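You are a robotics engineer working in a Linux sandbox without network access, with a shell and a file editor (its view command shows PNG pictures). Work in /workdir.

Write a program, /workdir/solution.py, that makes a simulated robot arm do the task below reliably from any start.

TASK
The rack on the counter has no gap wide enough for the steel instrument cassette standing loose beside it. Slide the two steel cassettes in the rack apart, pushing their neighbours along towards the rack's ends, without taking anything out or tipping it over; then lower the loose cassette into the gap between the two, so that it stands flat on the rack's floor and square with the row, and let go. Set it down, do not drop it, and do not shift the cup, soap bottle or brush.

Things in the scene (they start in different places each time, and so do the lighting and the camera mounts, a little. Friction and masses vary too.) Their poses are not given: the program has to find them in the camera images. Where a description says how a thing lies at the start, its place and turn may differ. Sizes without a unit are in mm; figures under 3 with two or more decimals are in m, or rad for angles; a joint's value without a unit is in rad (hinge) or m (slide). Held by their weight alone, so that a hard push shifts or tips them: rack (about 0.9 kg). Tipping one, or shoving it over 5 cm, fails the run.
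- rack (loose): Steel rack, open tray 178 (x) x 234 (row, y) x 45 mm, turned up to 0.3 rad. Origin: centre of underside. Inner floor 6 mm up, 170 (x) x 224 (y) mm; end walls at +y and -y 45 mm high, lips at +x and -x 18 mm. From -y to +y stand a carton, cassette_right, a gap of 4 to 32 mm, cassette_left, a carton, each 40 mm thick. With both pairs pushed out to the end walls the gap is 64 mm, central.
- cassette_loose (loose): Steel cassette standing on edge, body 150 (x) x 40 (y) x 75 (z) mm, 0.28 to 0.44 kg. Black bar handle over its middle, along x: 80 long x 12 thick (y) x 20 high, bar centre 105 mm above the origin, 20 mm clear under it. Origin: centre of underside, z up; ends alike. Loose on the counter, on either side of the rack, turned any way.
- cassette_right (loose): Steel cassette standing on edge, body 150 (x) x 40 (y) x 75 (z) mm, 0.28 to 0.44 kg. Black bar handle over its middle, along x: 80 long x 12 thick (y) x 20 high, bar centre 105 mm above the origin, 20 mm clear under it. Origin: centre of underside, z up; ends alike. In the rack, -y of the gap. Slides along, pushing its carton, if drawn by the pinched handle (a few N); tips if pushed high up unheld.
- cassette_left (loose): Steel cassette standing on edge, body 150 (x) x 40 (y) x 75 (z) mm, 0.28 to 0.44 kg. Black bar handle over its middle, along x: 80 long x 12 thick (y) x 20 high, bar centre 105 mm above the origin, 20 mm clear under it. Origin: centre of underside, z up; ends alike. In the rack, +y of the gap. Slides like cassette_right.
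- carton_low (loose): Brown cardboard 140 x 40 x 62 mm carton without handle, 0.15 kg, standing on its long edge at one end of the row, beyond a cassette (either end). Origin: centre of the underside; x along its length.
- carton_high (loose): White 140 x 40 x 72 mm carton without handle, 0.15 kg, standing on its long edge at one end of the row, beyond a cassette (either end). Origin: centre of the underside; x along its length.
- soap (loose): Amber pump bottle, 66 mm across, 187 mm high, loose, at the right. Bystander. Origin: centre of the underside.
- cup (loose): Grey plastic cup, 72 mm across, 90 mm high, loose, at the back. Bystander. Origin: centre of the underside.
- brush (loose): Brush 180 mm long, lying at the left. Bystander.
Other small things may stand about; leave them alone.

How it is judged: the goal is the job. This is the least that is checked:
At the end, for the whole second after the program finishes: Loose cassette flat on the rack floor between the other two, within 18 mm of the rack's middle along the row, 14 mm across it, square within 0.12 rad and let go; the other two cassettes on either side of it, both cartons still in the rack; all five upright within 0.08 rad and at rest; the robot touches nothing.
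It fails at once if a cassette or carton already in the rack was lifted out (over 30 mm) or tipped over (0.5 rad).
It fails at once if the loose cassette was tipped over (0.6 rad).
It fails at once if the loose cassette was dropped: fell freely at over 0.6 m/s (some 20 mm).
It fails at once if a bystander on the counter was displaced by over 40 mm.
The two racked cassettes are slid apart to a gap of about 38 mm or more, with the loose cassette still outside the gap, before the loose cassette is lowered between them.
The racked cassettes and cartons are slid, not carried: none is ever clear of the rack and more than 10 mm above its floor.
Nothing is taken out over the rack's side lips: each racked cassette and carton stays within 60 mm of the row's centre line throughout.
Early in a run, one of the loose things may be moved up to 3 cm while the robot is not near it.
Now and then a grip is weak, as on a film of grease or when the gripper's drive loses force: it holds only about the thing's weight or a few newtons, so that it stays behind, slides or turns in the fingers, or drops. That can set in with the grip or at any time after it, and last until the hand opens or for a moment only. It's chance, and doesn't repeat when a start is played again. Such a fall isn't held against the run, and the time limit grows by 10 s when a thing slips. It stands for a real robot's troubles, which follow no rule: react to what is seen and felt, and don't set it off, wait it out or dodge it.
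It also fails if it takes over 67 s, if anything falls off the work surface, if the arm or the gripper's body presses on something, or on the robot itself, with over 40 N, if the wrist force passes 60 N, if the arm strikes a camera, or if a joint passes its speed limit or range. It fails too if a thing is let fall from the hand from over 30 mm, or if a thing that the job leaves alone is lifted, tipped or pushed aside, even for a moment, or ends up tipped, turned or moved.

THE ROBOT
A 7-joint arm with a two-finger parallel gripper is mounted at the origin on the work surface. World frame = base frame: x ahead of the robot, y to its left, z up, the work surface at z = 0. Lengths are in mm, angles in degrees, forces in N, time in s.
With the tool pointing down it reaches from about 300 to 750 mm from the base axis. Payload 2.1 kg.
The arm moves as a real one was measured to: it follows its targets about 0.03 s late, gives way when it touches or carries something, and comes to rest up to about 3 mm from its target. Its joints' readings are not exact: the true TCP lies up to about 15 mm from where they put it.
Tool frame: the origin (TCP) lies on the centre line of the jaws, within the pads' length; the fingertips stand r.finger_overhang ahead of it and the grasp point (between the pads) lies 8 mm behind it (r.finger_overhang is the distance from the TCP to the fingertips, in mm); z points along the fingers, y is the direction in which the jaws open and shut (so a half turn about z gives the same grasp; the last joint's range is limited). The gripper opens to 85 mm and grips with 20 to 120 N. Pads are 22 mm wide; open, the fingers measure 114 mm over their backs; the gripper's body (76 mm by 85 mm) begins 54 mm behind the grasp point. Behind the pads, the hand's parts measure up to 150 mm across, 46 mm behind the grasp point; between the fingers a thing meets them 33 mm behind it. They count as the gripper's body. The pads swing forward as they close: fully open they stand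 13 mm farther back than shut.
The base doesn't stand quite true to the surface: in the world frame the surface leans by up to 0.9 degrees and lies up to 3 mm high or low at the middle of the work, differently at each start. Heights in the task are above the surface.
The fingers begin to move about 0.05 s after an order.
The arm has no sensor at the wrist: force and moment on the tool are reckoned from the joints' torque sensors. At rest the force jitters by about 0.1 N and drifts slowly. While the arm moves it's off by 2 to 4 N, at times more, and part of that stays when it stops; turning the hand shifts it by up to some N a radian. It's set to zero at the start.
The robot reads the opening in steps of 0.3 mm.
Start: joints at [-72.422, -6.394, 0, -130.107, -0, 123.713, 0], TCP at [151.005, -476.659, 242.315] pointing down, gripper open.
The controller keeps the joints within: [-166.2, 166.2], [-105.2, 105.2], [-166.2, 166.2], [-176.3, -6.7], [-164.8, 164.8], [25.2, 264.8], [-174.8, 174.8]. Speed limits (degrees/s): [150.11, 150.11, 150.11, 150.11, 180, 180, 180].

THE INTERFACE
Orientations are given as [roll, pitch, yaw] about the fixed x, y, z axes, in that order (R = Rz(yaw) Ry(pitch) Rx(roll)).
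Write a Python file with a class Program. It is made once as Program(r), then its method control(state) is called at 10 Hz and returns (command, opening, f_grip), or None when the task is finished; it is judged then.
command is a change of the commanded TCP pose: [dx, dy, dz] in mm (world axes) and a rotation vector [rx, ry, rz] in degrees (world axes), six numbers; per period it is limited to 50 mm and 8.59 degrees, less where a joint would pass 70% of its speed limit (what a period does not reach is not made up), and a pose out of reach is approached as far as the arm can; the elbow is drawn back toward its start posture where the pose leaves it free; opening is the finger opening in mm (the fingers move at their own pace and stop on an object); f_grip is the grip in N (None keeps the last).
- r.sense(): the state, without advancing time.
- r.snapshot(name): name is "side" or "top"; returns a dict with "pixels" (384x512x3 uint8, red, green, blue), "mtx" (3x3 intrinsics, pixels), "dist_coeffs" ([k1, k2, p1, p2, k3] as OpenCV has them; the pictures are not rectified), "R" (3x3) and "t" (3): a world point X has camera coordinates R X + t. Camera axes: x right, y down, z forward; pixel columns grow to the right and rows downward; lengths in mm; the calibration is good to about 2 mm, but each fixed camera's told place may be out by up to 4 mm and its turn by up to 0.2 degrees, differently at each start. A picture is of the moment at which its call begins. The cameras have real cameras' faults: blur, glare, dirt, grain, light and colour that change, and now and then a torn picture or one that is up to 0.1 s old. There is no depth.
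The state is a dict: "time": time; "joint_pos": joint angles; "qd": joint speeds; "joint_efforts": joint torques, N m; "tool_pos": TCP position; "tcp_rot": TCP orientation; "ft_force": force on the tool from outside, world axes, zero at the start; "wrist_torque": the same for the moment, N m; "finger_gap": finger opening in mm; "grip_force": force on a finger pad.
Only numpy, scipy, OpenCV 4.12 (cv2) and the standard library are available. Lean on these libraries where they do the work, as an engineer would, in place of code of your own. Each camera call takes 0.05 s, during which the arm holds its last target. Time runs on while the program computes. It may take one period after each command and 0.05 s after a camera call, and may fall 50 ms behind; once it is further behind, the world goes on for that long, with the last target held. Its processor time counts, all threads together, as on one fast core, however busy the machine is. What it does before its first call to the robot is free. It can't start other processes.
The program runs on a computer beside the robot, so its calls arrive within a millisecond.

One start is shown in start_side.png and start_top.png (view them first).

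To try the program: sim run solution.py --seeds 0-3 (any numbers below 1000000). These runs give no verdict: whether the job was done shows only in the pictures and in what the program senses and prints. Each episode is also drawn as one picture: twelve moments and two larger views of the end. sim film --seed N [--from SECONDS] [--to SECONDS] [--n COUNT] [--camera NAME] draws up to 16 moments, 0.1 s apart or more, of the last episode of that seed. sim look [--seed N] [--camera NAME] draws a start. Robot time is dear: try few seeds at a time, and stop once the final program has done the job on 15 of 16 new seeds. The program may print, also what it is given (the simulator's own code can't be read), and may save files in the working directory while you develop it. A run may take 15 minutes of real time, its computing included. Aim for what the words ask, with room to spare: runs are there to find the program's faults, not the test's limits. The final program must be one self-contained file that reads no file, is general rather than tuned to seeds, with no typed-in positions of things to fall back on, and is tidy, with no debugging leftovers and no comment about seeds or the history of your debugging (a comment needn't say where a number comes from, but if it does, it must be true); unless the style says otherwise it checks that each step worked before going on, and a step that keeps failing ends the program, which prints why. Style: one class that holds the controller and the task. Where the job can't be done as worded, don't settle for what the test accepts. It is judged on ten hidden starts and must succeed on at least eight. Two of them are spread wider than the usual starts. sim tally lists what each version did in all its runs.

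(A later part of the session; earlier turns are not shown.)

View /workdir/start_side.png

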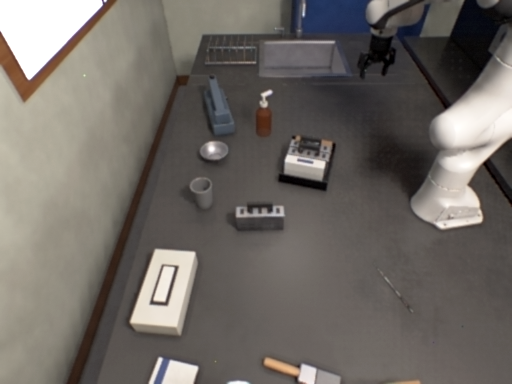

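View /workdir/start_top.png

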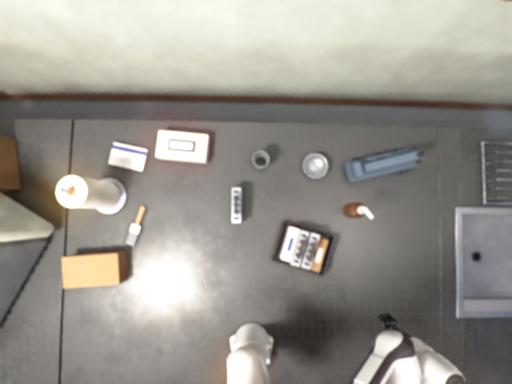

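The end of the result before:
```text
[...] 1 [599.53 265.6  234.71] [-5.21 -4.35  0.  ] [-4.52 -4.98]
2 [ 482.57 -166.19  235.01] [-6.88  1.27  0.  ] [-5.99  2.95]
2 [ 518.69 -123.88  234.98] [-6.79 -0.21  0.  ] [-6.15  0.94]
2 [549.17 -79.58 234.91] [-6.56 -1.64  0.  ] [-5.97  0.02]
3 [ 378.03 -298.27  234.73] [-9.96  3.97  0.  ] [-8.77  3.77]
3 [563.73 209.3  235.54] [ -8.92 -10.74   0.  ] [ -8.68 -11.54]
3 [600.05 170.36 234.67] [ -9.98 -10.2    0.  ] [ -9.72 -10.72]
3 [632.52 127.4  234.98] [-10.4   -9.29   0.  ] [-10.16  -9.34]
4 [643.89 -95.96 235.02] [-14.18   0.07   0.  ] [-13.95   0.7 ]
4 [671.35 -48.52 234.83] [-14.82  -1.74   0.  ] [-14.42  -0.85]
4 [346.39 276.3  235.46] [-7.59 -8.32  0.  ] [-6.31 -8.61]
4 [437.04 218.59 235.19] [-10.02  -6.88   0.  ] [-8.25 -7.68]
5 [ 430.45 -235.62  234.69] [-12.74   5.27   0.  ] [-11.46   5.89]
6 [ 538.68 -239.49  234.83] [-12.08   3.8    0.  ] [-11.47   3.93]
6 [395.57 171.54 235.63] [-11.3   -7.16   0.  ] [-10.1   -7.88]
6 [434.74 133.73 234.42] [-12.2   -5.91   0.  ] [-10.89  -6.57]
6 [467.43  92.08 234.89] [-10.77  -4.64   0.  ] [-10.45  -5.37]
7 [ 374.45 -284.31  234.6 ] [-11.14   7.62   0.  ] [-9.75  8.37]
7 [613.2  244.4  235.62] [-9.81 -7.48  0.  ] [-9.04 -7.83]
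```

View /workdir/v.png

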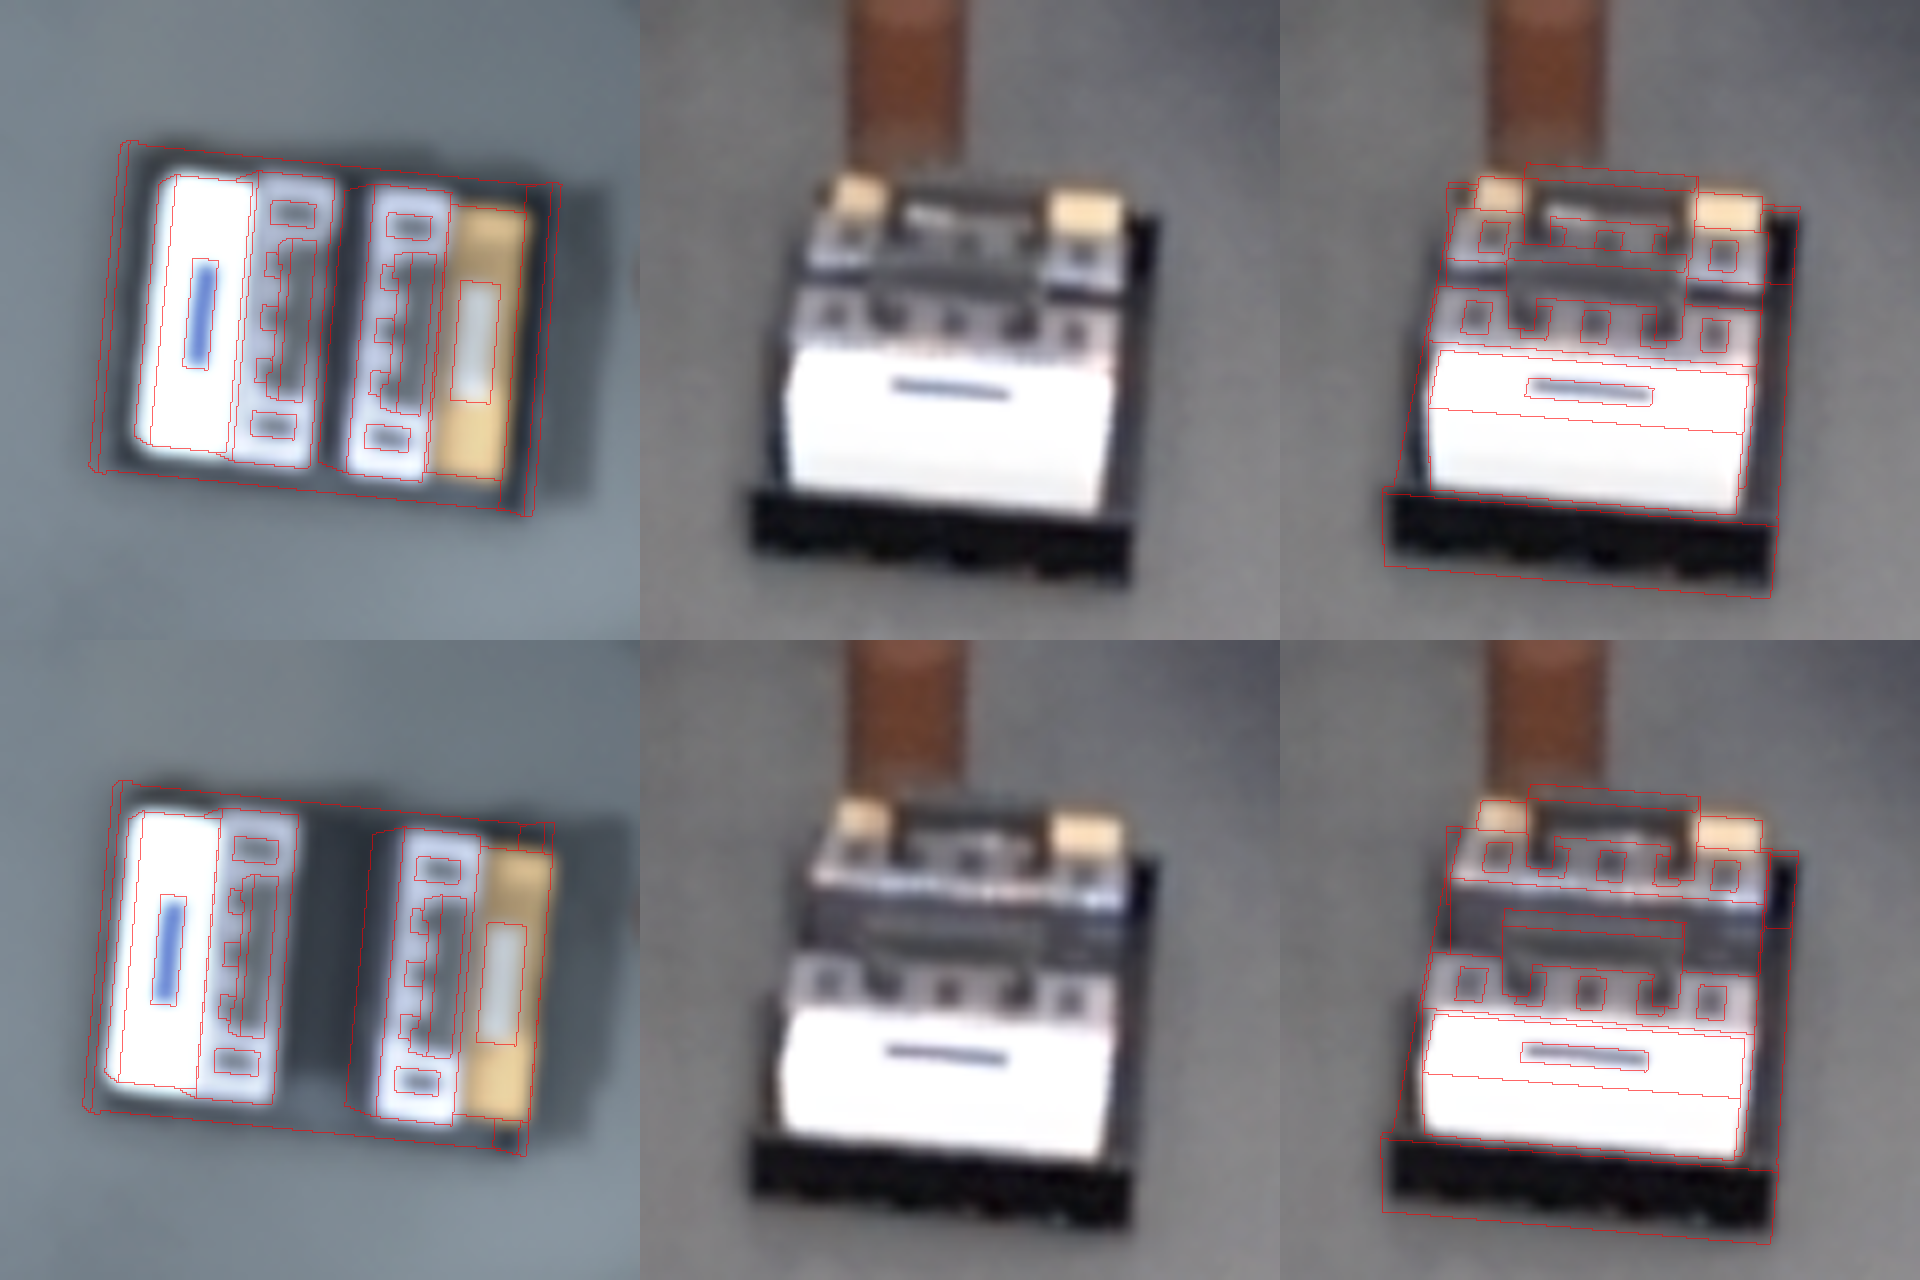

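```bash
cd /workdir; cat > t4.py <<'E'
import os; os.environ['OPENBLAS_NUM_THREADS']='1'
import pickle,glob,sys,time
src=open('part1.py').read()
g=float(sys.argv[1]); lb=sys.argv[2]; mode=sys.argv[3]
src=src.replace('LENS_BLUR = 0.75','LENS_BLUR = '+lb)
if mode!='0':
  a=src.index('    seen = filtered(');b=src.index('    repaint(shape, shift)\n    return')
  src=src[:a]+'''    picture = view.image[near[1]:far[1], near[0]:far[0]]
    extra = np.sqrt(blur ** 2 - LENS_BLUR ** 2)
    seen = filtered(picture, extra)
    mean = seen.mean(0)
    light = (picture / 255) ** GAMMA
    colours = np.zeros((256, 1, 3), np.float32)

    def expose(light):
        return 255 * np.clip(light, 1e-4, 1) ** (1 / GAMMA)

    def repaint(shape, shift):
        nonlocal spread
        drawing, used = labels(shape, shift), np.unique(np.r_[COUNTER, shape[1]])
        cover = np.stack([shrink(cv2.compare(drawing, int(paint), cv2.CMP_EQ)) for paint in used], -1)
        cover = cv2.GaussianBlur(cover.astype(np.float32) / 255, (0, 0), LENS_BLUR)
        A=cover[mask]; l=light[mask]
        for c in range(3):
            w=(l[:,c]+.01)**(1/GAMMA-1); t=l[:,c]
            for it in range(3):
                B=A*w[:,None]
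                x=np.linalg.solve(B.T@B+.02*np.eye(len(used)),B.T@(t*w)+.02*t.mean())
                pr=A@x
                if mode=='2': t=np.where(l[:,c]>.93,np.maximum(pr,l[:,c]),l[:,c]); w=np.where((l[:,c]>.93)&(pr>l[:,c]),.1,(l[:,c]+.01)**(1/GAMMA-1))
            colours[used,0,c]=np.maximum(x,1e-3)
        spread=max((filtered(expose(cover@colours[used,0]),extra)-seen).std(),1)
        return 1 - spread ** 2 / max((seen - mean).var(), 1.0)

    def misfit(shape, shift):
        lab=labels(shape, shift)
        drawing = cv2.GaussianBlur(shrink(cv2.LUT(cv2.merge([lab]*3), colours)),(0,0),LENS_BLUR)
        return ((filtered(expose(drawing), extra) - seen) @ CHANNELS).ravel() / spread

'''+src[b:]
GAMMA=g
exec(src);DEBUG=lambda *a,**k:0
np.set_printoptions(precision=2,suppress=True,linewidth=200)
O=[];t=time.process_time()
for f in sorted(glob.glob('data/g*.pkl')):
    d=pickle.load(open(f,'rb'));V=[make_view(d[n][:3]) for n in('top','side')]
    r=find_rack(V);O.append(np.r_[r.quality,np.diff(r.row[:,1]),r.row[[0,3],1].mean(),r.row[:,0].mean(),r.side_shift])
print(sys.argv[1:],np.mean(O,0),np.std(O,0),(time.process_time()-t)/16)
for n in (0,1,7):
    L=pickle.load(open('logs/%03d.pkl'%n,'rb'))
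    print('  ',[ (r.centre[1].round(1),r.row[:,1]) for e in [e for e in L['ev'] if e[1][0]=='look'][:2] for r in [find_rack(e[2]['views'])]])
E
(python3 t4.py 1 0.75 0 >a1 & python3 t4.py 2.2 0.75 1 >a2 & python3 t4.py 2.2 0.75 2 >a3& python3 t4.py 2.2 0.6 2 >a4; wait); cat a1 a2 a3 a4
```

```text
['1', '0.75', '0'] [ 0.81 43.92 60.59 42.75 -1.97  0.71  0.12  0.29] [0.05 0.82 4.68 0.77 3.34 2.43 0.97 0.78] 0.6999075579374999
   [(np.float64(-167.2), array([-71.6 , -27.74,  25.92,  67.92])), (np.float64(-169.1), array([-91.33, -48.8 ,  49.94,  91.08]))]
   [(np.float64(203.6), array([-78.65, -34.07,  29.58,  72.08])), (np.float64(204.7), array([-90.4 , -47.32,  51.27,  90.94]))]
   [(np.float64(-230.4), array([-72.81, -28.64,  31.4 ,  74.01])), (np.float64(-226.7), array([-90.33, -47.85,  46.91,  87.01]))]
['2.2', '0.75', '1'] [ 0.83 43.16 61.   42.5  -3.09  0.6   0.11  0.28] [0.04 0.9  5.15 1.01 5.52 2.53 0.95 0.89] 0.7640741148125001
   [(np.float64(-168.0), array([-69.43, -26.12,  26.15,  69.6 ])), (np.float64(-170.5), array([-89.21, -47.23,  51.23,  92.23]))]
   [(np.float64(203.7), array([-78.98, -34.91,  31.14,  72.74])), (np.float64(204.4), array([-90.86, -47.88,  52.14,  91.18]))]
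   [(np.float64(-231.7), array([-70.73, -27.33,  33.71,  74.15])), (np.float64(-228.7), array([-88.03, -45.99,  49.8 ,  88.22]))]
['2.2', '0.75', '2'] [ 0.83 43.17 61.05 42.51 -1.71  0.58  0.11  0.29] [0.04 0.87 5.25 0.81 3.59 2.54 0.95 0.91] 0.7914792885625
   [(np.float64(-168.0), array([-69.43, -26.12,  26.15,  69.6 ])), (np.float64(-170.5), array([-89.21, -47.23,  51.23,  92.23]))]
   [(np.float64(203.5), array([-79.22, -35.  ,  31.28,  73.08])), (np.float64(204.4), array([-90.8 , -47.97,  52.14,  91.29]))]
   [(np.float64(-231.7), array([-70.68, -27.9 ,  34.17,  74.75])), (np.float64(-228.2), array([-88.97, -46.87,  49.32,  88.05]))]
['2.2', '0.6', '2'] [ 0.81 43.31 61.13 42.58 -1.77  0.56  0.14  0.31] [0.04 0.94 5.2  0.86 3.49 2.36 0.91 0.89] 0.7882900304375
   [(np.float64(-168.2), array([-69.56, -26.56,  26.45,  69.85])), (np.float64(-170.3), array([-89.84, -48.02,  50.77,  91.9 ]))]
   [(np.float64(203.5), array([-79.35, -35.21,  31.43,  72.97])), (np.float64(204.1), array([-91.05, -47.89,  52.07,  91.31]))]
   [(np.float64(-231.2), array([-71.55, -27.88,  33.23,  74.4 ])), (np.float64(-228.0), array([-89.16, -46.91,  48.93,  87.72]))]
```

```bash
cd /workdir; python3 - <<'E'
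def rep(s,a,b):
    assert s.count(a)==1,a
    return s.replace(a,b)
def span(s,a,b,new):
    i=s.index(a);j=s.index(b,i);return s[:i]+new+s[j:]
s=open('part1.py').read()
s=span(s,'    finger = join(link','\n\nBODIES','''    finger = join(link((y + 4, z), (y + 11, z - 42), 8, 22),
                  link((y + 5, z - 40), (13, -88), 12, 33),
                  link((y + 4, z - 41), (y + 27, z - 43), 14, 24),
                  link((y + 23, z - 43), (64, z - 98), 12, 28))
    return join(finger, place(finger, 0, 0, np.pi), box((0, 0, -111), (60, 76, 70), *[GRIPPER] * 3))
''')
s=rep(s,'0, 200)\n    view','0, 140)\n    view')
s=rep(s,'box((0, 0, -30), (24, 140, 60)','box((0, 0, -20), (10, 136, 40)')
s=span(s,'def clear_spot','def find_hand','''def clear_spots(top, near, height):
    """Places at that height, close to near, behind which the top view shows bare counter; best first."""
    brightness = np.log(cv2.GaussianBlur(grey(plan(top, height)), (0, 0), 1) + 10)
    clutter = cv2.blur(abs(detail(brightness, 4)), (51, 35))
    cost = clutter + 2e-4 * np.linalg.norm(PLAN_GROUND - near, axis=-1)
    reach = np.linalg.norm(PLAN_GROUND, axis=-1)
    cost[(reach < 450) | (reach > 660) | (abs(PLAN_GROUND[..., 1]) > 280)] = np.inf
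    while np.isfinite(cost.min()):
        spot = PLAN_GROUND[np.unravel_index(cost.argmin(), cost.shape)]
        cost[np.linalg.norm(PLAN_GROUND - spot, axis=-1) < 90] = np.inf
        yield np.r_[spot, height]


''')
s=rep(s,'from types','from itertools import islice\nfrom types')
s=rep(s,'''    trials = [np.array([x, sag, 0, 0.0]) for x in (-10, -5, 0, 5, 10) for sag in (-18, -12, -6, 0, 6, 12, 18)]
    start = best_trial([side], model, [p + (0, 6, 0, 0) for p in trials], 7, held)''','''    trials = [np.array([slip, sag, 0, 0.0]) for slip in range(-12, 13, 6) for sag in range(-8, 29, 6)]
    start = best_trial([side], model, trials, 7, held)''')
open('part1.py','w').write(s)

s=open('part2.py').read()
s=span(s,'        spot = clear_spot','            bearing =','''        for spot in islice(clear_spots(background, near, TRAVEL_HEIGHT), TRIES + 1):
''')
s=rep(s,'''            spot = spot + turn(bearing) @ (20, -50 * np.sign(bearing), 0)
''','')
s=rep(s,'np.radians(38)','np.radians(40)')
s=rep(s,'quality > 0.35','quality > GOOD_FIT')
s=rep(s,'GOOD_FIT = 0.45','GOOD_FIT = 0.4                 # share of a picture\'s detail that a fitted model must explain')
s=rep(s,'WIDE_ENOUGH = 54.0             # gap that leaves 7 mm on each side of the cassette','WIDE_ENOUGH = 52.0             # gap that leaves 6 mm on each side of the cassette')
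s=rep(s,' or not self.touches:\n                attempt',':\n                attempt')
s=rep(s,'''        return make_view([self.robot.snapshot(camera) for _ in range(3)])
''','''        view = make_view([self.robot.snapshot(camera) for _ in range(3)])
        self.state = self.robot.sense()
        return view
''')
s=rep(s,'''        return np.r_[shift, np.degrees(spin)]''','''        self.ordered_rise += shift[2]
        return np.r_[shift, np.degrees(spin)]''')
s=rep(s,'''        self.sightings = [] ''','''        self.ordered_rise = 0.0        # sum of all vertical commands; runs ahead of the measured height
        self.sightings = [] ''')
s=span(s,'    def creep','    def set_fingers','''    def creep(self, distance, speed, limit=TOUCH_FORCE, stop=None):
        """Go down by at most distance. Returns True if something pushed back or stop() cut it short."""
        free = self.state["ft_force"][2]
        count = int(np.ceil(distance / (speed * PERIOD)))
        for step in [distance / max(count, 1)] * count + [0]:
            yield self.command(-step * UP)
            if self.state["ft_force"][2] - free > limit or (stop and stop()):
                return True
        return False

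''')
s=span(s,'    def holding','    # ---','''    def lost(self):
        """Whether the shut fingers have something other than a handle between them, or nothing."""
        return abs(self.state["finger_gap"] - HANDLE_THICK) > 3.5

    def slipping(self):
        return self.lost() or self.state["grip_force"] < 0.6 * self.force

''')
s=rep(s,'not blocked and self.holding()','not blocked and not self.slipping()')
s=rep(s,'push > 12 or not self.holding()','push > 12 or self.slipping()')
s=span(s,'    def lower_into','    def insert','''    def put_down(self, height):
        """Bring a slipping cassette down from that height at once, before it can fall far."""
        if height > CARRY_DEPTH + 20:
            yield from self.glide((CARRY_DEPTH - height) * UP, speed=480, haste=3, stop=self.lost)
            height = CARRY_DEPTH
        if not self.lost():
            yield from self.creep(height + 2, 35, 8, self.lost)

    def carry(self, rack, hover):
        """Lift the pinched cassette and bring it to hover over the gap. If the grip weakens where
        the cassette can stand, it is put down there. Returns whether it arrived in the hand."""
        def must_put_down():
            over_rack = abs((self.position - hover) @ turn(rack.yaw))[:2] < (180, 210)
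            return self.lost() or (self.slipping() and not over_rack.all())

        rest = self.ordered_rise
        yield from self.glide((hover[2] - self.position[2]) * UP, speed=230, stop=self.slipping)
        if not self.slipping():
            spin = (pointing_down(rack.yaw) * self.rotation.inv()).as_rotvec()
            if not (yield from self.glide((hover - self.position) * (1, 1, 0), spin, 330, stop=must_put_down)):
                yield from self.wait(2)
                return not self.lost()
        DEBUG("putdown", self.ordered_rise - rest, self.state["finger_gap"], self.state["grip_force"])
        yield from self.put_down(self.ordered_rise - rest)
        return False

    def set_in_gap(self, rack):
        """Carry the pinched cassette over the gap, line it up by eye and lower it to the floor."""
        goal = handle_in(rack, 0, rack.row[[1, -2], 1].mean())
        seat = self.above(goal, -CARRY_DEPTH)
        # Stopping high means a lip or a neighbour is in the way, or else the handle has slid
        # down in the fingers, which is assumed if it happens again after lining up afresh.
        for tolerance in (7, CARRY_DEPTH):
            if not (yield from self.carry(rack, seat + CARRY_HEIGHT * UP)):
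                return
            side = self.picture("side")
            grip = goal + self.position - seat
            slip, sag, pitch, quality = find_held(side, rack, grip, rack.yaw)
            DEBUG("hover", self.state["finger_gap"], self.state["ft_force"], side=side, rack=rack, grip=grip)
            if quality < GOOD_FIT:
                slip, sag, pitch = 0.0, 15.0, 0.0
            aim = seat - (slip - 100 * pitch) * turn(rack.yaw)[:, 0]
            yield from self.glide((aim - self.position) * (1, 1, 0),
                                  (pointing_down(rack.yaw) * self.rotation.inv()).as_rotvec())
            slowly = 16 + max(sag, 0) + 75 * abs(pitch)
            stopped = yield from self.creep(self.position[2] - seat[2] - slowly, 65, 7, self.lost)
            if not stopped:
                stopped = yield from self.creep(slowly + 14, 20, stop=self.lost)
            height = self.position[2] - seat[2]
            DEBUG("down", stopped, height, self.position - seat, self.state["ft_force"])
            if self.lost() or (stopped and height < tolerance) or (self.slipping() and height < CARRY_DEPTH):
                return
        raise RuntimeError("the cassette does not come to rest on the rack's floor")

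''')
s=rep(s,'self.lower_into(rack)','self.set_in_gap(rack)')
s=rep(s,'speed=SPEED, stop=None):\n        """Move by','speed=SPEED, haste=1, stop=None):\n        """Move by')
s=rep(s,'np.sqrt(length / 250))','np.sqrt(length / (250 * haste)))')
s=rep(s,'''            yield self.command(share * shift, share * spin)
''','''            yield self.command(share * shift, share * spin)
''')
s=rep(s,'''        if self.position[2] < height - 5:''','''        if self.position[2] < height - 15:''')
s=rep(s,'self.rise(165)','self.rise(170)')
open('part2.py','w').write(s)
E
python3 vh.py 0 1 2 3 4 5 6 7; python3 -c "
from vl import *
for n in range(8):
  q=np.array([s['joint_pos'] for s,c in load(n)['st']]);print(q.min(0),q.max(0))"
cat part1.py part2.py dbg.py > dev.py; sim run dev.py --seeds 2-4;  sim run dev.py --seeds 6-7
```

```text
0 [ 458.19 -221.7   235.22] [-12.43  11.19   0.  ] [-11.68  11.67   0.  ] 0.72
1 [599.53 265.6  234.71] [-5.21 -4.35  0.  ] [-4.68 -5.04  0.  ] 0.77
2 [ 482.57 -166.19  235.01] [-6.88  1.27  0.  ] [-5.92  2.68  0.  ] 0.69
2 [ 518.69 -123.88  234.98] [-6.79 -0.21  0.  ] [-6.09  0.95  0.  ] 0.62
2 [549.17 -79.58 234.91] [-6.56 -1.64  0.  ] [-5.88  0.04  0.  ] 0.61
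3 [ 378.03 -298.27  234.73] [-9.96  3.97  0.  ] [-8.59  3.75  0.  ] 0.61
3 [563.73 209.3  235.54] [ -8.92 -10.74   0.  ] [ -8.12 -11.89   0.  ] 0.61
3 [600.05 170.36 234.67] [ -9.98 -10.2    0.  ] [ -9.64 -10.89   0.  ] 0.65
3 [632.52 127.4  234.98] [-10.4   -9.29   0.  ] [-9.87 -9.62  0.  ] 0.59
4 [643.89 -95.96 235.02] [-14.18   0.07   0.  ] [-13.64   0.75   0.  ] 0.52
4 [671.35 -48.52 234.83] [-14.82  -1.74   0.  ] [-14.2   -0.86   0.  ] 0.68
4 [346.39 276.3  235.46] [-7.59 -8.32  0.  ] [-5.44 -8.62  0.  ] 0.61
4 [393.18 250.31 234.27] [-9.56 -6.18  0.  ] [-7.03 -7.66  0.  ] 0.46
4 [437.04 218.59 235.19] [-10.02  -6.88   0.  ] [-7.4  -7.84  0.  ] 0.60
5 [ 430.45 -235.62  234.69] [-12.74   5.27   0.  ] [-11.48   6.02   0.  ] 0.44
5 [ 472.18 -200.58  235.26] [-16.34   1.02   0.  ] [-15.01   1.67   0.  ] 0.31
5 [ 510.04 -161.96  234.94] [-16.78 -15.1    0.  ] [-18.28 -10.77   0.  ] 0.13
6 [ 538.68 -239.49  234.83] [-12.08   3.8    0.  ] [-11.22   3.94   0.  ] 0.70
6 [395.57 171.54 235.63] [-11.3   -7.16   0.  ] [-10.    -7.88   0.  ] 0.65
6 [434.74 133.73 234.42] [-12.2   -5.91   0.  ] [-11.07  -6.4    0.  ] 0.57
6 [467.43  92.08 234.89] [-10.77  -4.64   0.  ] [-10.45  -5.38   0.  ] 0.65
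7 [ 374.45 -284.31  234.6 ] [-11.14   7.62   0.  ] [-9.77  8.22  0.  ] 0.75
7 [613.2  244.4  235.62] [-9.81 -7.48  0.  ] [-9.2  -7.98  0.  ] 0.76
[ -72.42  -44.15  -13.54 -163.77   -2.7   115.25  -51.38] [ 21.46  31.    10.95 -96.31  21.27 180.35   0.  ]
[ -72.42  -44.19 -135.32 -169.61   -2.9   105.17  -96.52] [ 155.74   59.72   20.9  -110.31  105.18  188.84   66.47]
[ -72.42  -27.      0.   -162.09   -0.    123.74  -18.73] [ -10.92   -6.41   11.07 -130.22   24.79  185.07    0.  ]
[ -72.42  -26.19   -1.8  -172.41   -2.21  123.74  -16.31] [  18.07    5.77   11.17 -130.22   21.49  193.08    1.77]
[ -72.42  -24.86    0.   -156.81 -112.51  123.74  -15.94] [  -6.72    9.77   40.1  -130.21   23.46  202.61  106.38]
[ -72.42  -26.53    0.   -165.05   -0.    123.74  -17.91] [ -17.71   -6.41    8.56 -130.22   23.75  186.17   -0.  ]
[ -72.42  -34.47   -1.63 -171.61   -0.    123.74  -21.24] [  16.27   -3.17   12.87 -130.22   22.7   186.78   -0.  ]
[ -72.42  -46.1   -21.45 -171.95  -19.04  113.2   -23.97] [ 26.49  31.24  22.31 -91.43  22.35 197.1   66.86]
seed 2: ran (46.9 s, 3.1 s of it while the program computed)
  peaks (forces smoothed over 0.04 s; joint_speed as a share of its limit): {'wrist_N': 5.43, 'joint_speed': 0.75}
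  printed:
    2.7 hand [-5.52  2.3   0.  ] 0.663 [ 483.  -164.5  235. ]
    4.7 hand [-4.11 -9.72  0.  ] 0.611 [406. 231. 235.]
    5.9 look the rack centre=[546.65 173.88   0.  ] yaw=-0.240 row=[1.85 0.13 0.65 0.76] [-69.68 -26.19  31.16  73.54] [-0. -0. -0. -0.] side_shift=[-0.2   1.05] quality=0.788
    5.9 seen [540.56 148.41 121.  ] [554.68 204.   121.  ]
    8.2 moved 0.926 0.926
    9.0 touch [6.13 5.02 7.72] [-2.42 -0.56 10.72]
    10.8 pinch False [ -0.43   0.11 -25.24] [-0.01 -0.52  0.16]
    11.2 held 10.920 63.934 [ 0.37  0.52 -0.03]
    12.3 slid 24.807 0.413 1.967 [ -5.77 -23.7   -0.53] 10.920 expect [534.77 124.71 121.  ]
    15.2 pinch False [ -0.93  -0.51 -25.1 ] [-0.99  0.83  0.32]
    15.6 held 10.920 63.159 [-0.33  1.51 -0.54]
    16.8 slid 19.843 0.661 6.287 [ 3.85 18.8   0.45] 10.920 expect [559.23 222.63 121.  ]
    19.0 look the rack centre=[546.76 176.26   0.  ] yaw=-0.237 row=[2.11 0.61 0.55 1.29] [-88.64 -46.16  50.13  91.89] [-0.01 -0.01 -0.   -0.  ] side_shift=[-0.13  1.08] quality=0.811
    19.0 seen [536.51 131.26 121.  ] [559.08 224.86 121.  ]
    19.0 loose centre=[ 646.96 -165.54    0.  ] yaw=-0.574 quality=0.746
    21.9 moved 0.981 0.981
    23.2 touch [ 6.41 -0.02  6.22] [-1.85  0.63  8.4 ]
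    24.9 pinch False [ -1.25   0.27 -30.39] [ 1.25 -0.83  0.84]
    25.4 held 10.640 89.434 [-0.27  2.41 -4.26]
    25.5 putdown 3.046 11.760 22.981
       !! 25.5 22.98075556755066 11.76 [ 652.58 -165.33  102.61] [-0.93  0.05 -1.81]
       !! 25.6 16.803865134716034 11.76 [ 652.75 -165.42  103.5 ] [-0.69 -0.28 -0.56]
       !! 25.7 16.549601554870605 11.76 [ 652.54 -165.58  103.26] [-0.15 -0.74  0.67]
    29.0 filled 0.175 0.141
    29.0 look the rack centre=[546.91 176.37   0.  ] yaw=-0.239 row=[2.25 0.71 0.41 1.08] [-88.76 -46.21  50.08  91.8 ] [-0.01 -0.01 -0.   -0.  ] side_shift=[-0.09  1.06] quality=0.811
    29.0 seen [536.64 131.31 121.  ] [559.18 224.93 121.  ]
    29.0 loose centre=[ 647.97 -158.78    0.  ] yaw=-0.596 quality=0.775
    32.0 moved 0.977 0.977
    33.3 touch [6.43 0.08 6.31] [-2.19 -0.58  6.23]
    35.0 pinch False [ -1.25   0.24 -30.23] [-0.99  0.76  0.77]
    35.5 held 10.640 90.467 [ 0.48 -1.39 -0.97]
    38.5 heldfit [ 6.12 12.57  0.02  2.69] [np.float64(0.572710094045142)]
    38.5 hover 10.640 [ 0.07  1.35 -3.15]
    42.5 down True 1.171 [-4.13 -0.08  1.17] [1.19 0.62 1.18]
    45.0 filled 0.185 0.321
    45.0 look the rack centre=[547.23 176.2    0.  ] yaw=-0.240 row=[ 2.46  0.36 -2.34 -0.19  1.02] [-88.59 -46.02   4.03  50.87  92.13] [-0.01 -0.   -0.01  0.   -0.  ] side_shift=[-0.09  1.06] quality=0.815
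    45.0 seen [536.63 131.42 121.  ] [545.91 180.67 121.  ] [559.14 225.66 121.  ]
    Done: the cassette stands 4 mm along and -2 mm across from the rack's middle.
    log 9
seed 3: ran (57.91 s, 3.46 s of it while the program computed)
  peaks (forces smoothed over 0.04 s; joint_speed as a share of its limit): {'wrist_N': 10.44, 'joint_speed': 0.7}
  printed:
    2.0 hand [-8.68  2.88  0.  ] 0.607 [ 374.5 -280.   235. ]
    4.4 hand [ -7.64 -12.71   0.  ] 0.633 [563.5 210.  235. ]
    6.3 look the rack centre=[ 519.94 -192.69    0.  ] yaw=0.043 row=[ 0.91 -2.73  1.09  7.08] [-76.5  -32.7   30.06  72.11] [ 0.01  0.01 -0.    0.  ] side_shift=[-0.08  0.94] quality=0.875
    6.3 seen [ 518.63 -225.48  121.  ] [ 519.73 -162.61  121.  ]
    8.5 moved 0.996 0.996
    9.7 touch [10.27  1.42  2.62] [-3.59  0.56  4.9 ]
    11.3 pinch False [ -1.17   0.43 -24.29] [-2.72 -0.85 -3.15]
    11.7 held 10.920 61.564 [-2.46 -0.65 -2.09]
    12.5 slid 18.296 0.656 2.039 [  0.27 -17.64   0.11] 10.920 expect [ 519.39 -243.1   121.  ]
    15.4 pinch False [ -0.27   0.04 -25.02] [-1.23 -1.55 -1.08]
    15.8 held 10.920 61.369 [ 0.87 -1.64 -2.44]
    17.0 slid 20.941 0.072 3.729 [-0.16 20.88  0.14] 10.920 expect [ 518.83 -141.76  121.  ]
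    19.5 look the rack centre=[ 520.28 -188.34    0.  ] yaw=0.038 row=[ 0.57 -3.61  1.51  7.23] [-91.31 -47.91  46.58  88.04] [-0.   -0.   -0.01 -0.01] side_shift=[0.18 0.67] quality=0.875
    19.5 seen [ 518.52 -236.35  121.  ] [ 519.99 -141.73  121.  ]
    19.5 loose centre=[478.12 187.23   0.  ] yaw=-1.525 quality=0.767
    22.5 moved 0.834 0.834
    23.8 touch [ 7.34 11.51  2.55] [-4.26 -1.87 13.97]
    25.7 pinch False [ -0.72   0.54 -31.09] [-0.67 -1.03 -0.7 ]
    26.2 held 10.640 89.098 [-0.82 -0.28 -1.32]
    27.6 putdown 149.767 11.480 29.782
       !! 27.6 29.782283306121826 11.479999999999999 [487.87 181.66 245.57] [-0.59  0.95 -5.72]
    30.6 filled 0.144 0.124
    30.6 look the rack centre=[ 520.27 -188.33    0.  ] yaw=0.037 row=[ 0.6  -3.57  1.46  6.99] [-91.23 -47.84  46.8   88.13] [ 0.   -0.   -0.01 -0.01] side_shift=[0.18 0.65] quality=0.872
    30.6 seen [ 518.46 -236.27  121.  ] [ 520.01 -141.51  121.  ]
    30.6 loose centre=[477.58 166.16   0.  ] yaw=-1.386 quality=0.800
    33.2 moved 0.857 0.857
    34.5 touch [ 7.66 11.09  2.84] [-1.45  0.62  3.32]
    36.2 pinch False [ -1.24  -0.   -30.24] [-1.47 -0.52 -1.58]
    36.7 held 10.640 89.339 [ 0.46  0.46 -1.66]
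    36.8 putdown 3.009 11.760 17.625
       !! 36.8 17.62451559305191 11.76 [484.49 177.17  99.24] [-0.13 -0.7  -4.06]
       !! 36.9 13.78081351518631 11.76 [484.64 177.05 100.15] [-1.53 -0.99 -3.02]
       !! 37.0 13.610829412937164 11.76 [484.38 176.98  99.85] [-0.68 -0.68 -0.43]
    40.0 filled 0.142 0.123
    40.0 look the rack centre=[ 520.4  -188.11    0.  ] yaw=0.036 row=[ 0.46 -3.58  1.32  6.83] [-91.46 -48.08  46.58  87.97] [ 0.    0.   -0.01 -0.01] side_shift=[0.2  0.64] quality=0.872
    40.0 seen [ 518.56 -236.29  121.  ] [ 520.02 -141.51  121.  ]
    40.0 loose centre=[479.74 166.24   0.  ] yaw=-1.394 quality=0.792
    42.6 moved 0.858 0.858
    44.0 touch [ 7.67 11.08  2.8 ] [-1.65 -0.74  7.74]
    46.1 pinch False [ -0.68   0.16 -30.93] [-0.65 -1.74 -1.61]
    46.6 held 10.640 90.003 [-0.05 -1.81 -1.45]
    49.7 heldfit [12.47  3.44  0.01  1.28] [np.float64(0.5763045519849518)]
    49.7 hover 10.640 [-1.35 -1.51 -4.26]
    53.5 down True 0.005 [-11.21   0.35   0.  ] [-4.16 -0.03  1.43]
    56.1 filled 0.147 0.296
    56.1 look the rack centre=[ 520.48 -188.73    0.  ] yaw=0.038 row=[ 0.33 -3.67 -1.12  1.13  7.29] [-90.8  -46.87   1.04  46.71  88.1 ] [ 0.    0.   -0.   -0.   -0.01] side_shift=[0.22 0.7 ] quality=0.853
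    56.1 seen [ 518.61 -235.71  121.  ] [ 519.32 -187.74  121.  ] [ 519.83 -142.01  121.  ]
    Done: the cassette stands 1 mm along and -1 mm across from the rack's middle.
    log 10
seed 4: ran (39.37 s, 2.32 s of it while the program computed)
  peaks (forces smoothed over 0.04 s; joint_speed as a share of its limit): {'wrist_N': 6.38, 'joint_speed': 0.8}
  printed:
    3.8 hand [-12.35   1.13   0.  ] 0.663 [644.  -94.5 235. ]
    6.0 hand [-6.55 -8.72  0.  ] 0.700 [353.5 280.  235. ]
    7.2 look the rack centre=[467.18 196.45   0.  ] yaw=-0.242 row=[ 2.69 -1.07  1.48  6.19] [-69.04 -24.91  35.03  77.27] [-0.   -0.   -0.   -0.01] side_shift=[-0.18 -0.05] quality=0.843
    7.2 seen [460.18 172.51 121.  ] [477.  230.1 121. ]
    10.0 moved 0.867 0.867
    11.1 touch [9.85 4.92 2.98] [ 3.19 -0.42  6.78]
    12.7 pinch False [ -0.09  -0.5  -24.79] [ 4.41 -1.18  1.25]
    13.1 held 10.920 63.369 [ 3.57 -0.14  1.45]
    14.2 slid 26.085 0.634 3.255 [ -6.   -24.73   0.08] 10.920 expect [454.09 147.8  121.  ]
    17.6 pinch False [ -0.27  -1.12 -24.39] [3.88 0.36 1.17]
    18.0 held 10.920 62.094 [ 4.31 -1.31 -0.51]
    18.8 slid 15.974 0.122 3.670 [ 3.75 15.4  -0.14] 10.920 expect [480.79 245.49 121.  ]
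    21.3 look the rack centre=[469.49 200.6    0.  ] yaw=-0.227 row=[ 1.26 -1.36  1.88  5.99] [-84.21 -42.17  52.8   92.73] [-0.   -0.01 -0.01 -0.01] side_shift=[-0.03 -0.  ] quality=0.840
    21.3 seen [458.68 159.81 121.  ] [483.2  251.62 121.  ]
    21.3 loose centre=[ 570.13 -105.79    0.  ] yaw=-1.559 quality=0.765
    24.3 moved 0.816 0.816
    25.6 touch [11.81 -1.11  2.06] [1.93 2.05 6.6 ]
    27.6 pinch False [ -0.8    0.5  -30.95] [0.88 2.33 0.16]
    28.1 held 10.640 89.180 [-0.36  0.61 -1.33]
    31.0 heldfit [ 7.74  5.67 -0.01  6.79] [np.float64(0.6209573617916201)]
    31.0 hover 10.640 [ 2.71 -0.93 -5.91]
    35.0 down True -0.143 [-7.8   1.69 -0.14] [ 4.33 -1.58  2.83]
    37.5 filled 0.137 0.231
    37.5 look the rack centre=[469.76 200.93   0.  ] yaw=-0.230 row=[ 2.35 -1.4  -0.79  1.42  6.16] [-84.03 -41.8    9.11  53.08  92.42] [ 0.01 -0.    0.01 -0.01 -0.  ] side_shift=[ 0.02 -0.02] quality=0.854
    37.5 seen [458.88 160.55 121.  ] [471.07 209.98 121.  ] [483.22 252.29 121.  ]
    Done: the cassette stands 9 mm along and -1 mm across from the rack's middle.
    log 8
seed 2 drawn, picture: /workdir/pics/film_28_2.png
seed 3 drawn, picture: /workdir/pics/film_28_3.png
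seed 4 drawn, picture: /workdir/pics/film_28_4.png
3 run
seed 6: ran (36.62 s, 1.97 s of it while the program computed)
  peaks (forces smoothed over 0.04 s; joint_speed as a share of its limit): {'wrist_N': 6.8, 'joint_speed': 0.72}
  printed:
    2.6 hand [-11.25   1.79   0.  ] 0.749 [ 539. -238.  235.]
    4.8 hand [ -8.97 -10.16   0.  ] 0.638 [399. 210. 235.]
    6.0 look the rack centre=[524.79  94.26   0.  ] yaw=-0.077 row=[-5.55 -2.08  4.52 -0.16] [-79.2  -36.2   32.23  75.45] [0.01 0.01 0.   0.  ] side_shift=[-0.46  0.23] quality=0.876
    6.0 seen [519.95  58.32 121.  ] [531.76 126.05 121.  ]
    8.2 moved 0.960 0.960
    9.0 touch [11.81  4.76 10.07] [-6.99  0.61  7.4 ]
    10.9 pinch False [ -0.86   0.34 -25.37] [-6.24 -1.81  0.16]
    11.3 held 10.920 61.839 [-4.33 -1.8   0.89]
    12.1 slid 14.798 0.534 3.657 [ -0.72 -14.25  -0.16] 10.920 expect [518.86  44.1  121.  ]
    15.0 pinch False [ -0.73  -0.06 -24.67] [-4.14 -1.37  0.07]
    15.4 held 10.920 61.272 [-3.03 -0.85  0.75]
       !! 15.7 45.518290400505066 11.199999999999998 [542.36 139.31 117.9 ] [-3.66 -0.57 -2.34]
       !! 15.8 43.04204285144806 11.199999999999998 [542.8  142.2  117.95] [-3.33 -3.19 -3.41]
       !! 15.9 42.95707046985626 11.199999999999998 [543.1  144.66 117.96] [-3.63 -2.89 -2.93]
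       !! 16.0 43.08498501777649 11.199999999999998 [543.38 147.43 118.  ] [-4.25 -4.19 -2.62]
       !! 16.1 43.17984938621521 11.199999999999998 [543.53 148.29 118.06] [-6.28 -3.48 -0.61]
       !! 16.2 43.17134141921997 11.199999999999998 [543.54 148.37 118.07] [-6.52 -4.79  0.1 ]
       !! 16.3 43.28111529350281 11.199999999999998 [543.58 148.51 118.09] [-6.58 -5.95  0.25]
       !! 16.4 43.3094447851181 11.199999999999998 [543.61 148.63 118.13] [-6.49 -6.57  0.45]
       !! 16.5 43.35687696933746 11.199999999999998 [543.64 148.75 118.16] [-5.98 -7.24  0.53]
       !! 16.6 43.33456993103027 11.199999999999998 [543.73 149.17 118.17] [-5.11 -7.23 -0.75]
    16.7 slid 18.769 0.292 6.939 [ 0.94 18.46  0.35] 11.200 expect [533.17 144.47 121.  ]
    18.8 look the rack centre=[525.32  94.69   0.  ] yaw=-0.080 row=[-5.55 -1.76  4.06 -0.92] [-90.38 -47.47  52.08  92.73] [0.   0.   0.   0.01] side_shift=[-0.28  0.15] quality=0.893
    18.8 seen [519.79  47.51 121.  ] [533.5  146.29 121.  ]
    18.8 loose centre=[ 676.61 -257.38    0.  ] yaw=1.472 quality=0.734
    21.7 moved 0.896 0.896
    23.1 touch [11.89  0.61  9.99] [-6.47 -5.23  8.71]
    25.1 pinch False [ -0.68   0.13 -31.02] [-4.48 -5.39  1.94]
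    25.6 held 10.640 90.949 [-4.7  -4.26  0.72]
    28.8 heldfit [4.86 3.2  0.02 5.48] [np.float64(0.6779226522763822)]
    28.8 hover 10.640 [-5.16 -2.68 -3.55]
    32.4 down True 0.230 [-3.54  0.06  0.23] [-6.39 -0.53  2.46]
    34.8 filled 0.129 0.320
    34.8 look the rack centre=[525.97  94.45   0.  ] yaw=-0.076 row=[-6.07 -2.18 -1.01  4.13 -0.86] [-89.66 -47.     5.27  52.66  92.72] [-0.    0.   -0.    0.01  0.01] side_shift=[-0.13  0.2 ] quality=0.871
    34.8 seen [520.22  47.76 121.  ] [525.36  99.78 121.  ] [534.09 146.65 121.  ]
    Done: the cassette stands 5 mm along and -1 mm across from the rack's middle.
    log 12
seed 7: ran (36.44 s, 2.09 s of it while the program computed)
  peaks (forces smoothed over 0.04 s; joint_speed as a share of its limit): {'wrist_N': 5.85, 'joint_speed': 0.74}
  printed:
    2.3 hand [-10.76   5.1    0.  ] 0.470 [ 430.5 -234.5  235. ]
    4.3 hand [-13.26 -11.61   0.  ] 0.404 [619.5 119.  235. ]
    6.5 look the rack centre=[ 596.05 -167.86    0.  ] yaw=-0.151 row=[ 2.4   0.49  1.07 -1.69] [-76.68 -33.13  27.16  72.19] [-0.   -0.01 -0.01 -0.  ] side_shift=[-0.23  0.75] quality=0.823
    6.5 seen [ 591.56 -200.68  121.  ] [ 601.2  -141.16  121.  ]
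    9.0 moved 0.978 0.978
    9.9 touch [12.94  0.25  6.91] [-3.92  1.28  8.88]
    11.5 pinch False [ -1.24   0.38 -24.39] [ 0.34  0.55 -0.21]
    11.9 held 10.640 62.618 [-2.42  0.79  0.29]
    12.7 slid 17.874 0.569 5.082 [ -3.37 -16.99  -0.21] 10.640 expect [ 588.96 -217.79  121.  ]
    15.6 pinch False [ -0.63   0.53 -25.2 ] [-3.03  0.43  0.68]
    16.0 held 10.920 61.828 [-2.22  0.5   1.22]
    17.4 slid 23.836 0.051 6.047 [ 4.29 23.41  0.39] 10.920 expect [ 604.77 -117.65  121.  ]
    19.7 look the rack centre=[ 596.62 -164.97    0.  ] yaw=-0.143 row=[ 1.49 -0.05  1.7  -0.55] [-90.17 -47.79  47.55  90.5 ] [-0.01 -0.   -0.01  0.01] side_shift=[-0.1  0.4] quality=0.822
    19.7 seen [ 589.76 -212.26  121.  ] [ 605.08 -118.15  121.  ]
    19.7 loose centre=[503.15 103.15   0.  ] yaw=1.170 quality=0.775
    22.0 moved 0.913 0.913
    23.2 touch [12.    9.1   8.62] [-7.15 -0.67 13.79]
    24.9 pinch False [ -1.17  -0.26 -30.41] [-2.79 -1.34  1.12]
    25.4 held 10.640 88.685 [-3.81 -0.27  2.27]
    28.1 heldfit [1.07 5.09 0.   7.47] [np.float64(0.6376604074762016)]
    28.1 hover 10.640 [-2.42  0.82 -2.18]
    31.9 down True 0.064 [-1.47  0.1   0.06] [-4.79  1.5   7.03]
    34.6 filled 0.163 0.340
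    34.6 look the rack centre=[ 596.55 -164.21    0.  ] yaw=-0.150 row=[ 2.48  0.04 -4.71  1.78 -1.18] [-91.27 -47.49   1.76  46.88  90.  ] [-0.   -0.02  0.    0.    0.01] side_shift=[-0.22  0.23] quality=0.809
    34.6 seen [ 589.49 -211.17  121.  ] [ 592.16 -161.76  121.  ] [ 605.33 -118.12  121.  ]
    Done: the cassette stands 2 mm along and -5 mm across from the rack's middle.
    log 11
seed 6 drawn, picture: /workdir/pics/film_30_6.png
seed 7 drawn, picture: /workdir/pics/film_30_7.png
2 run
```

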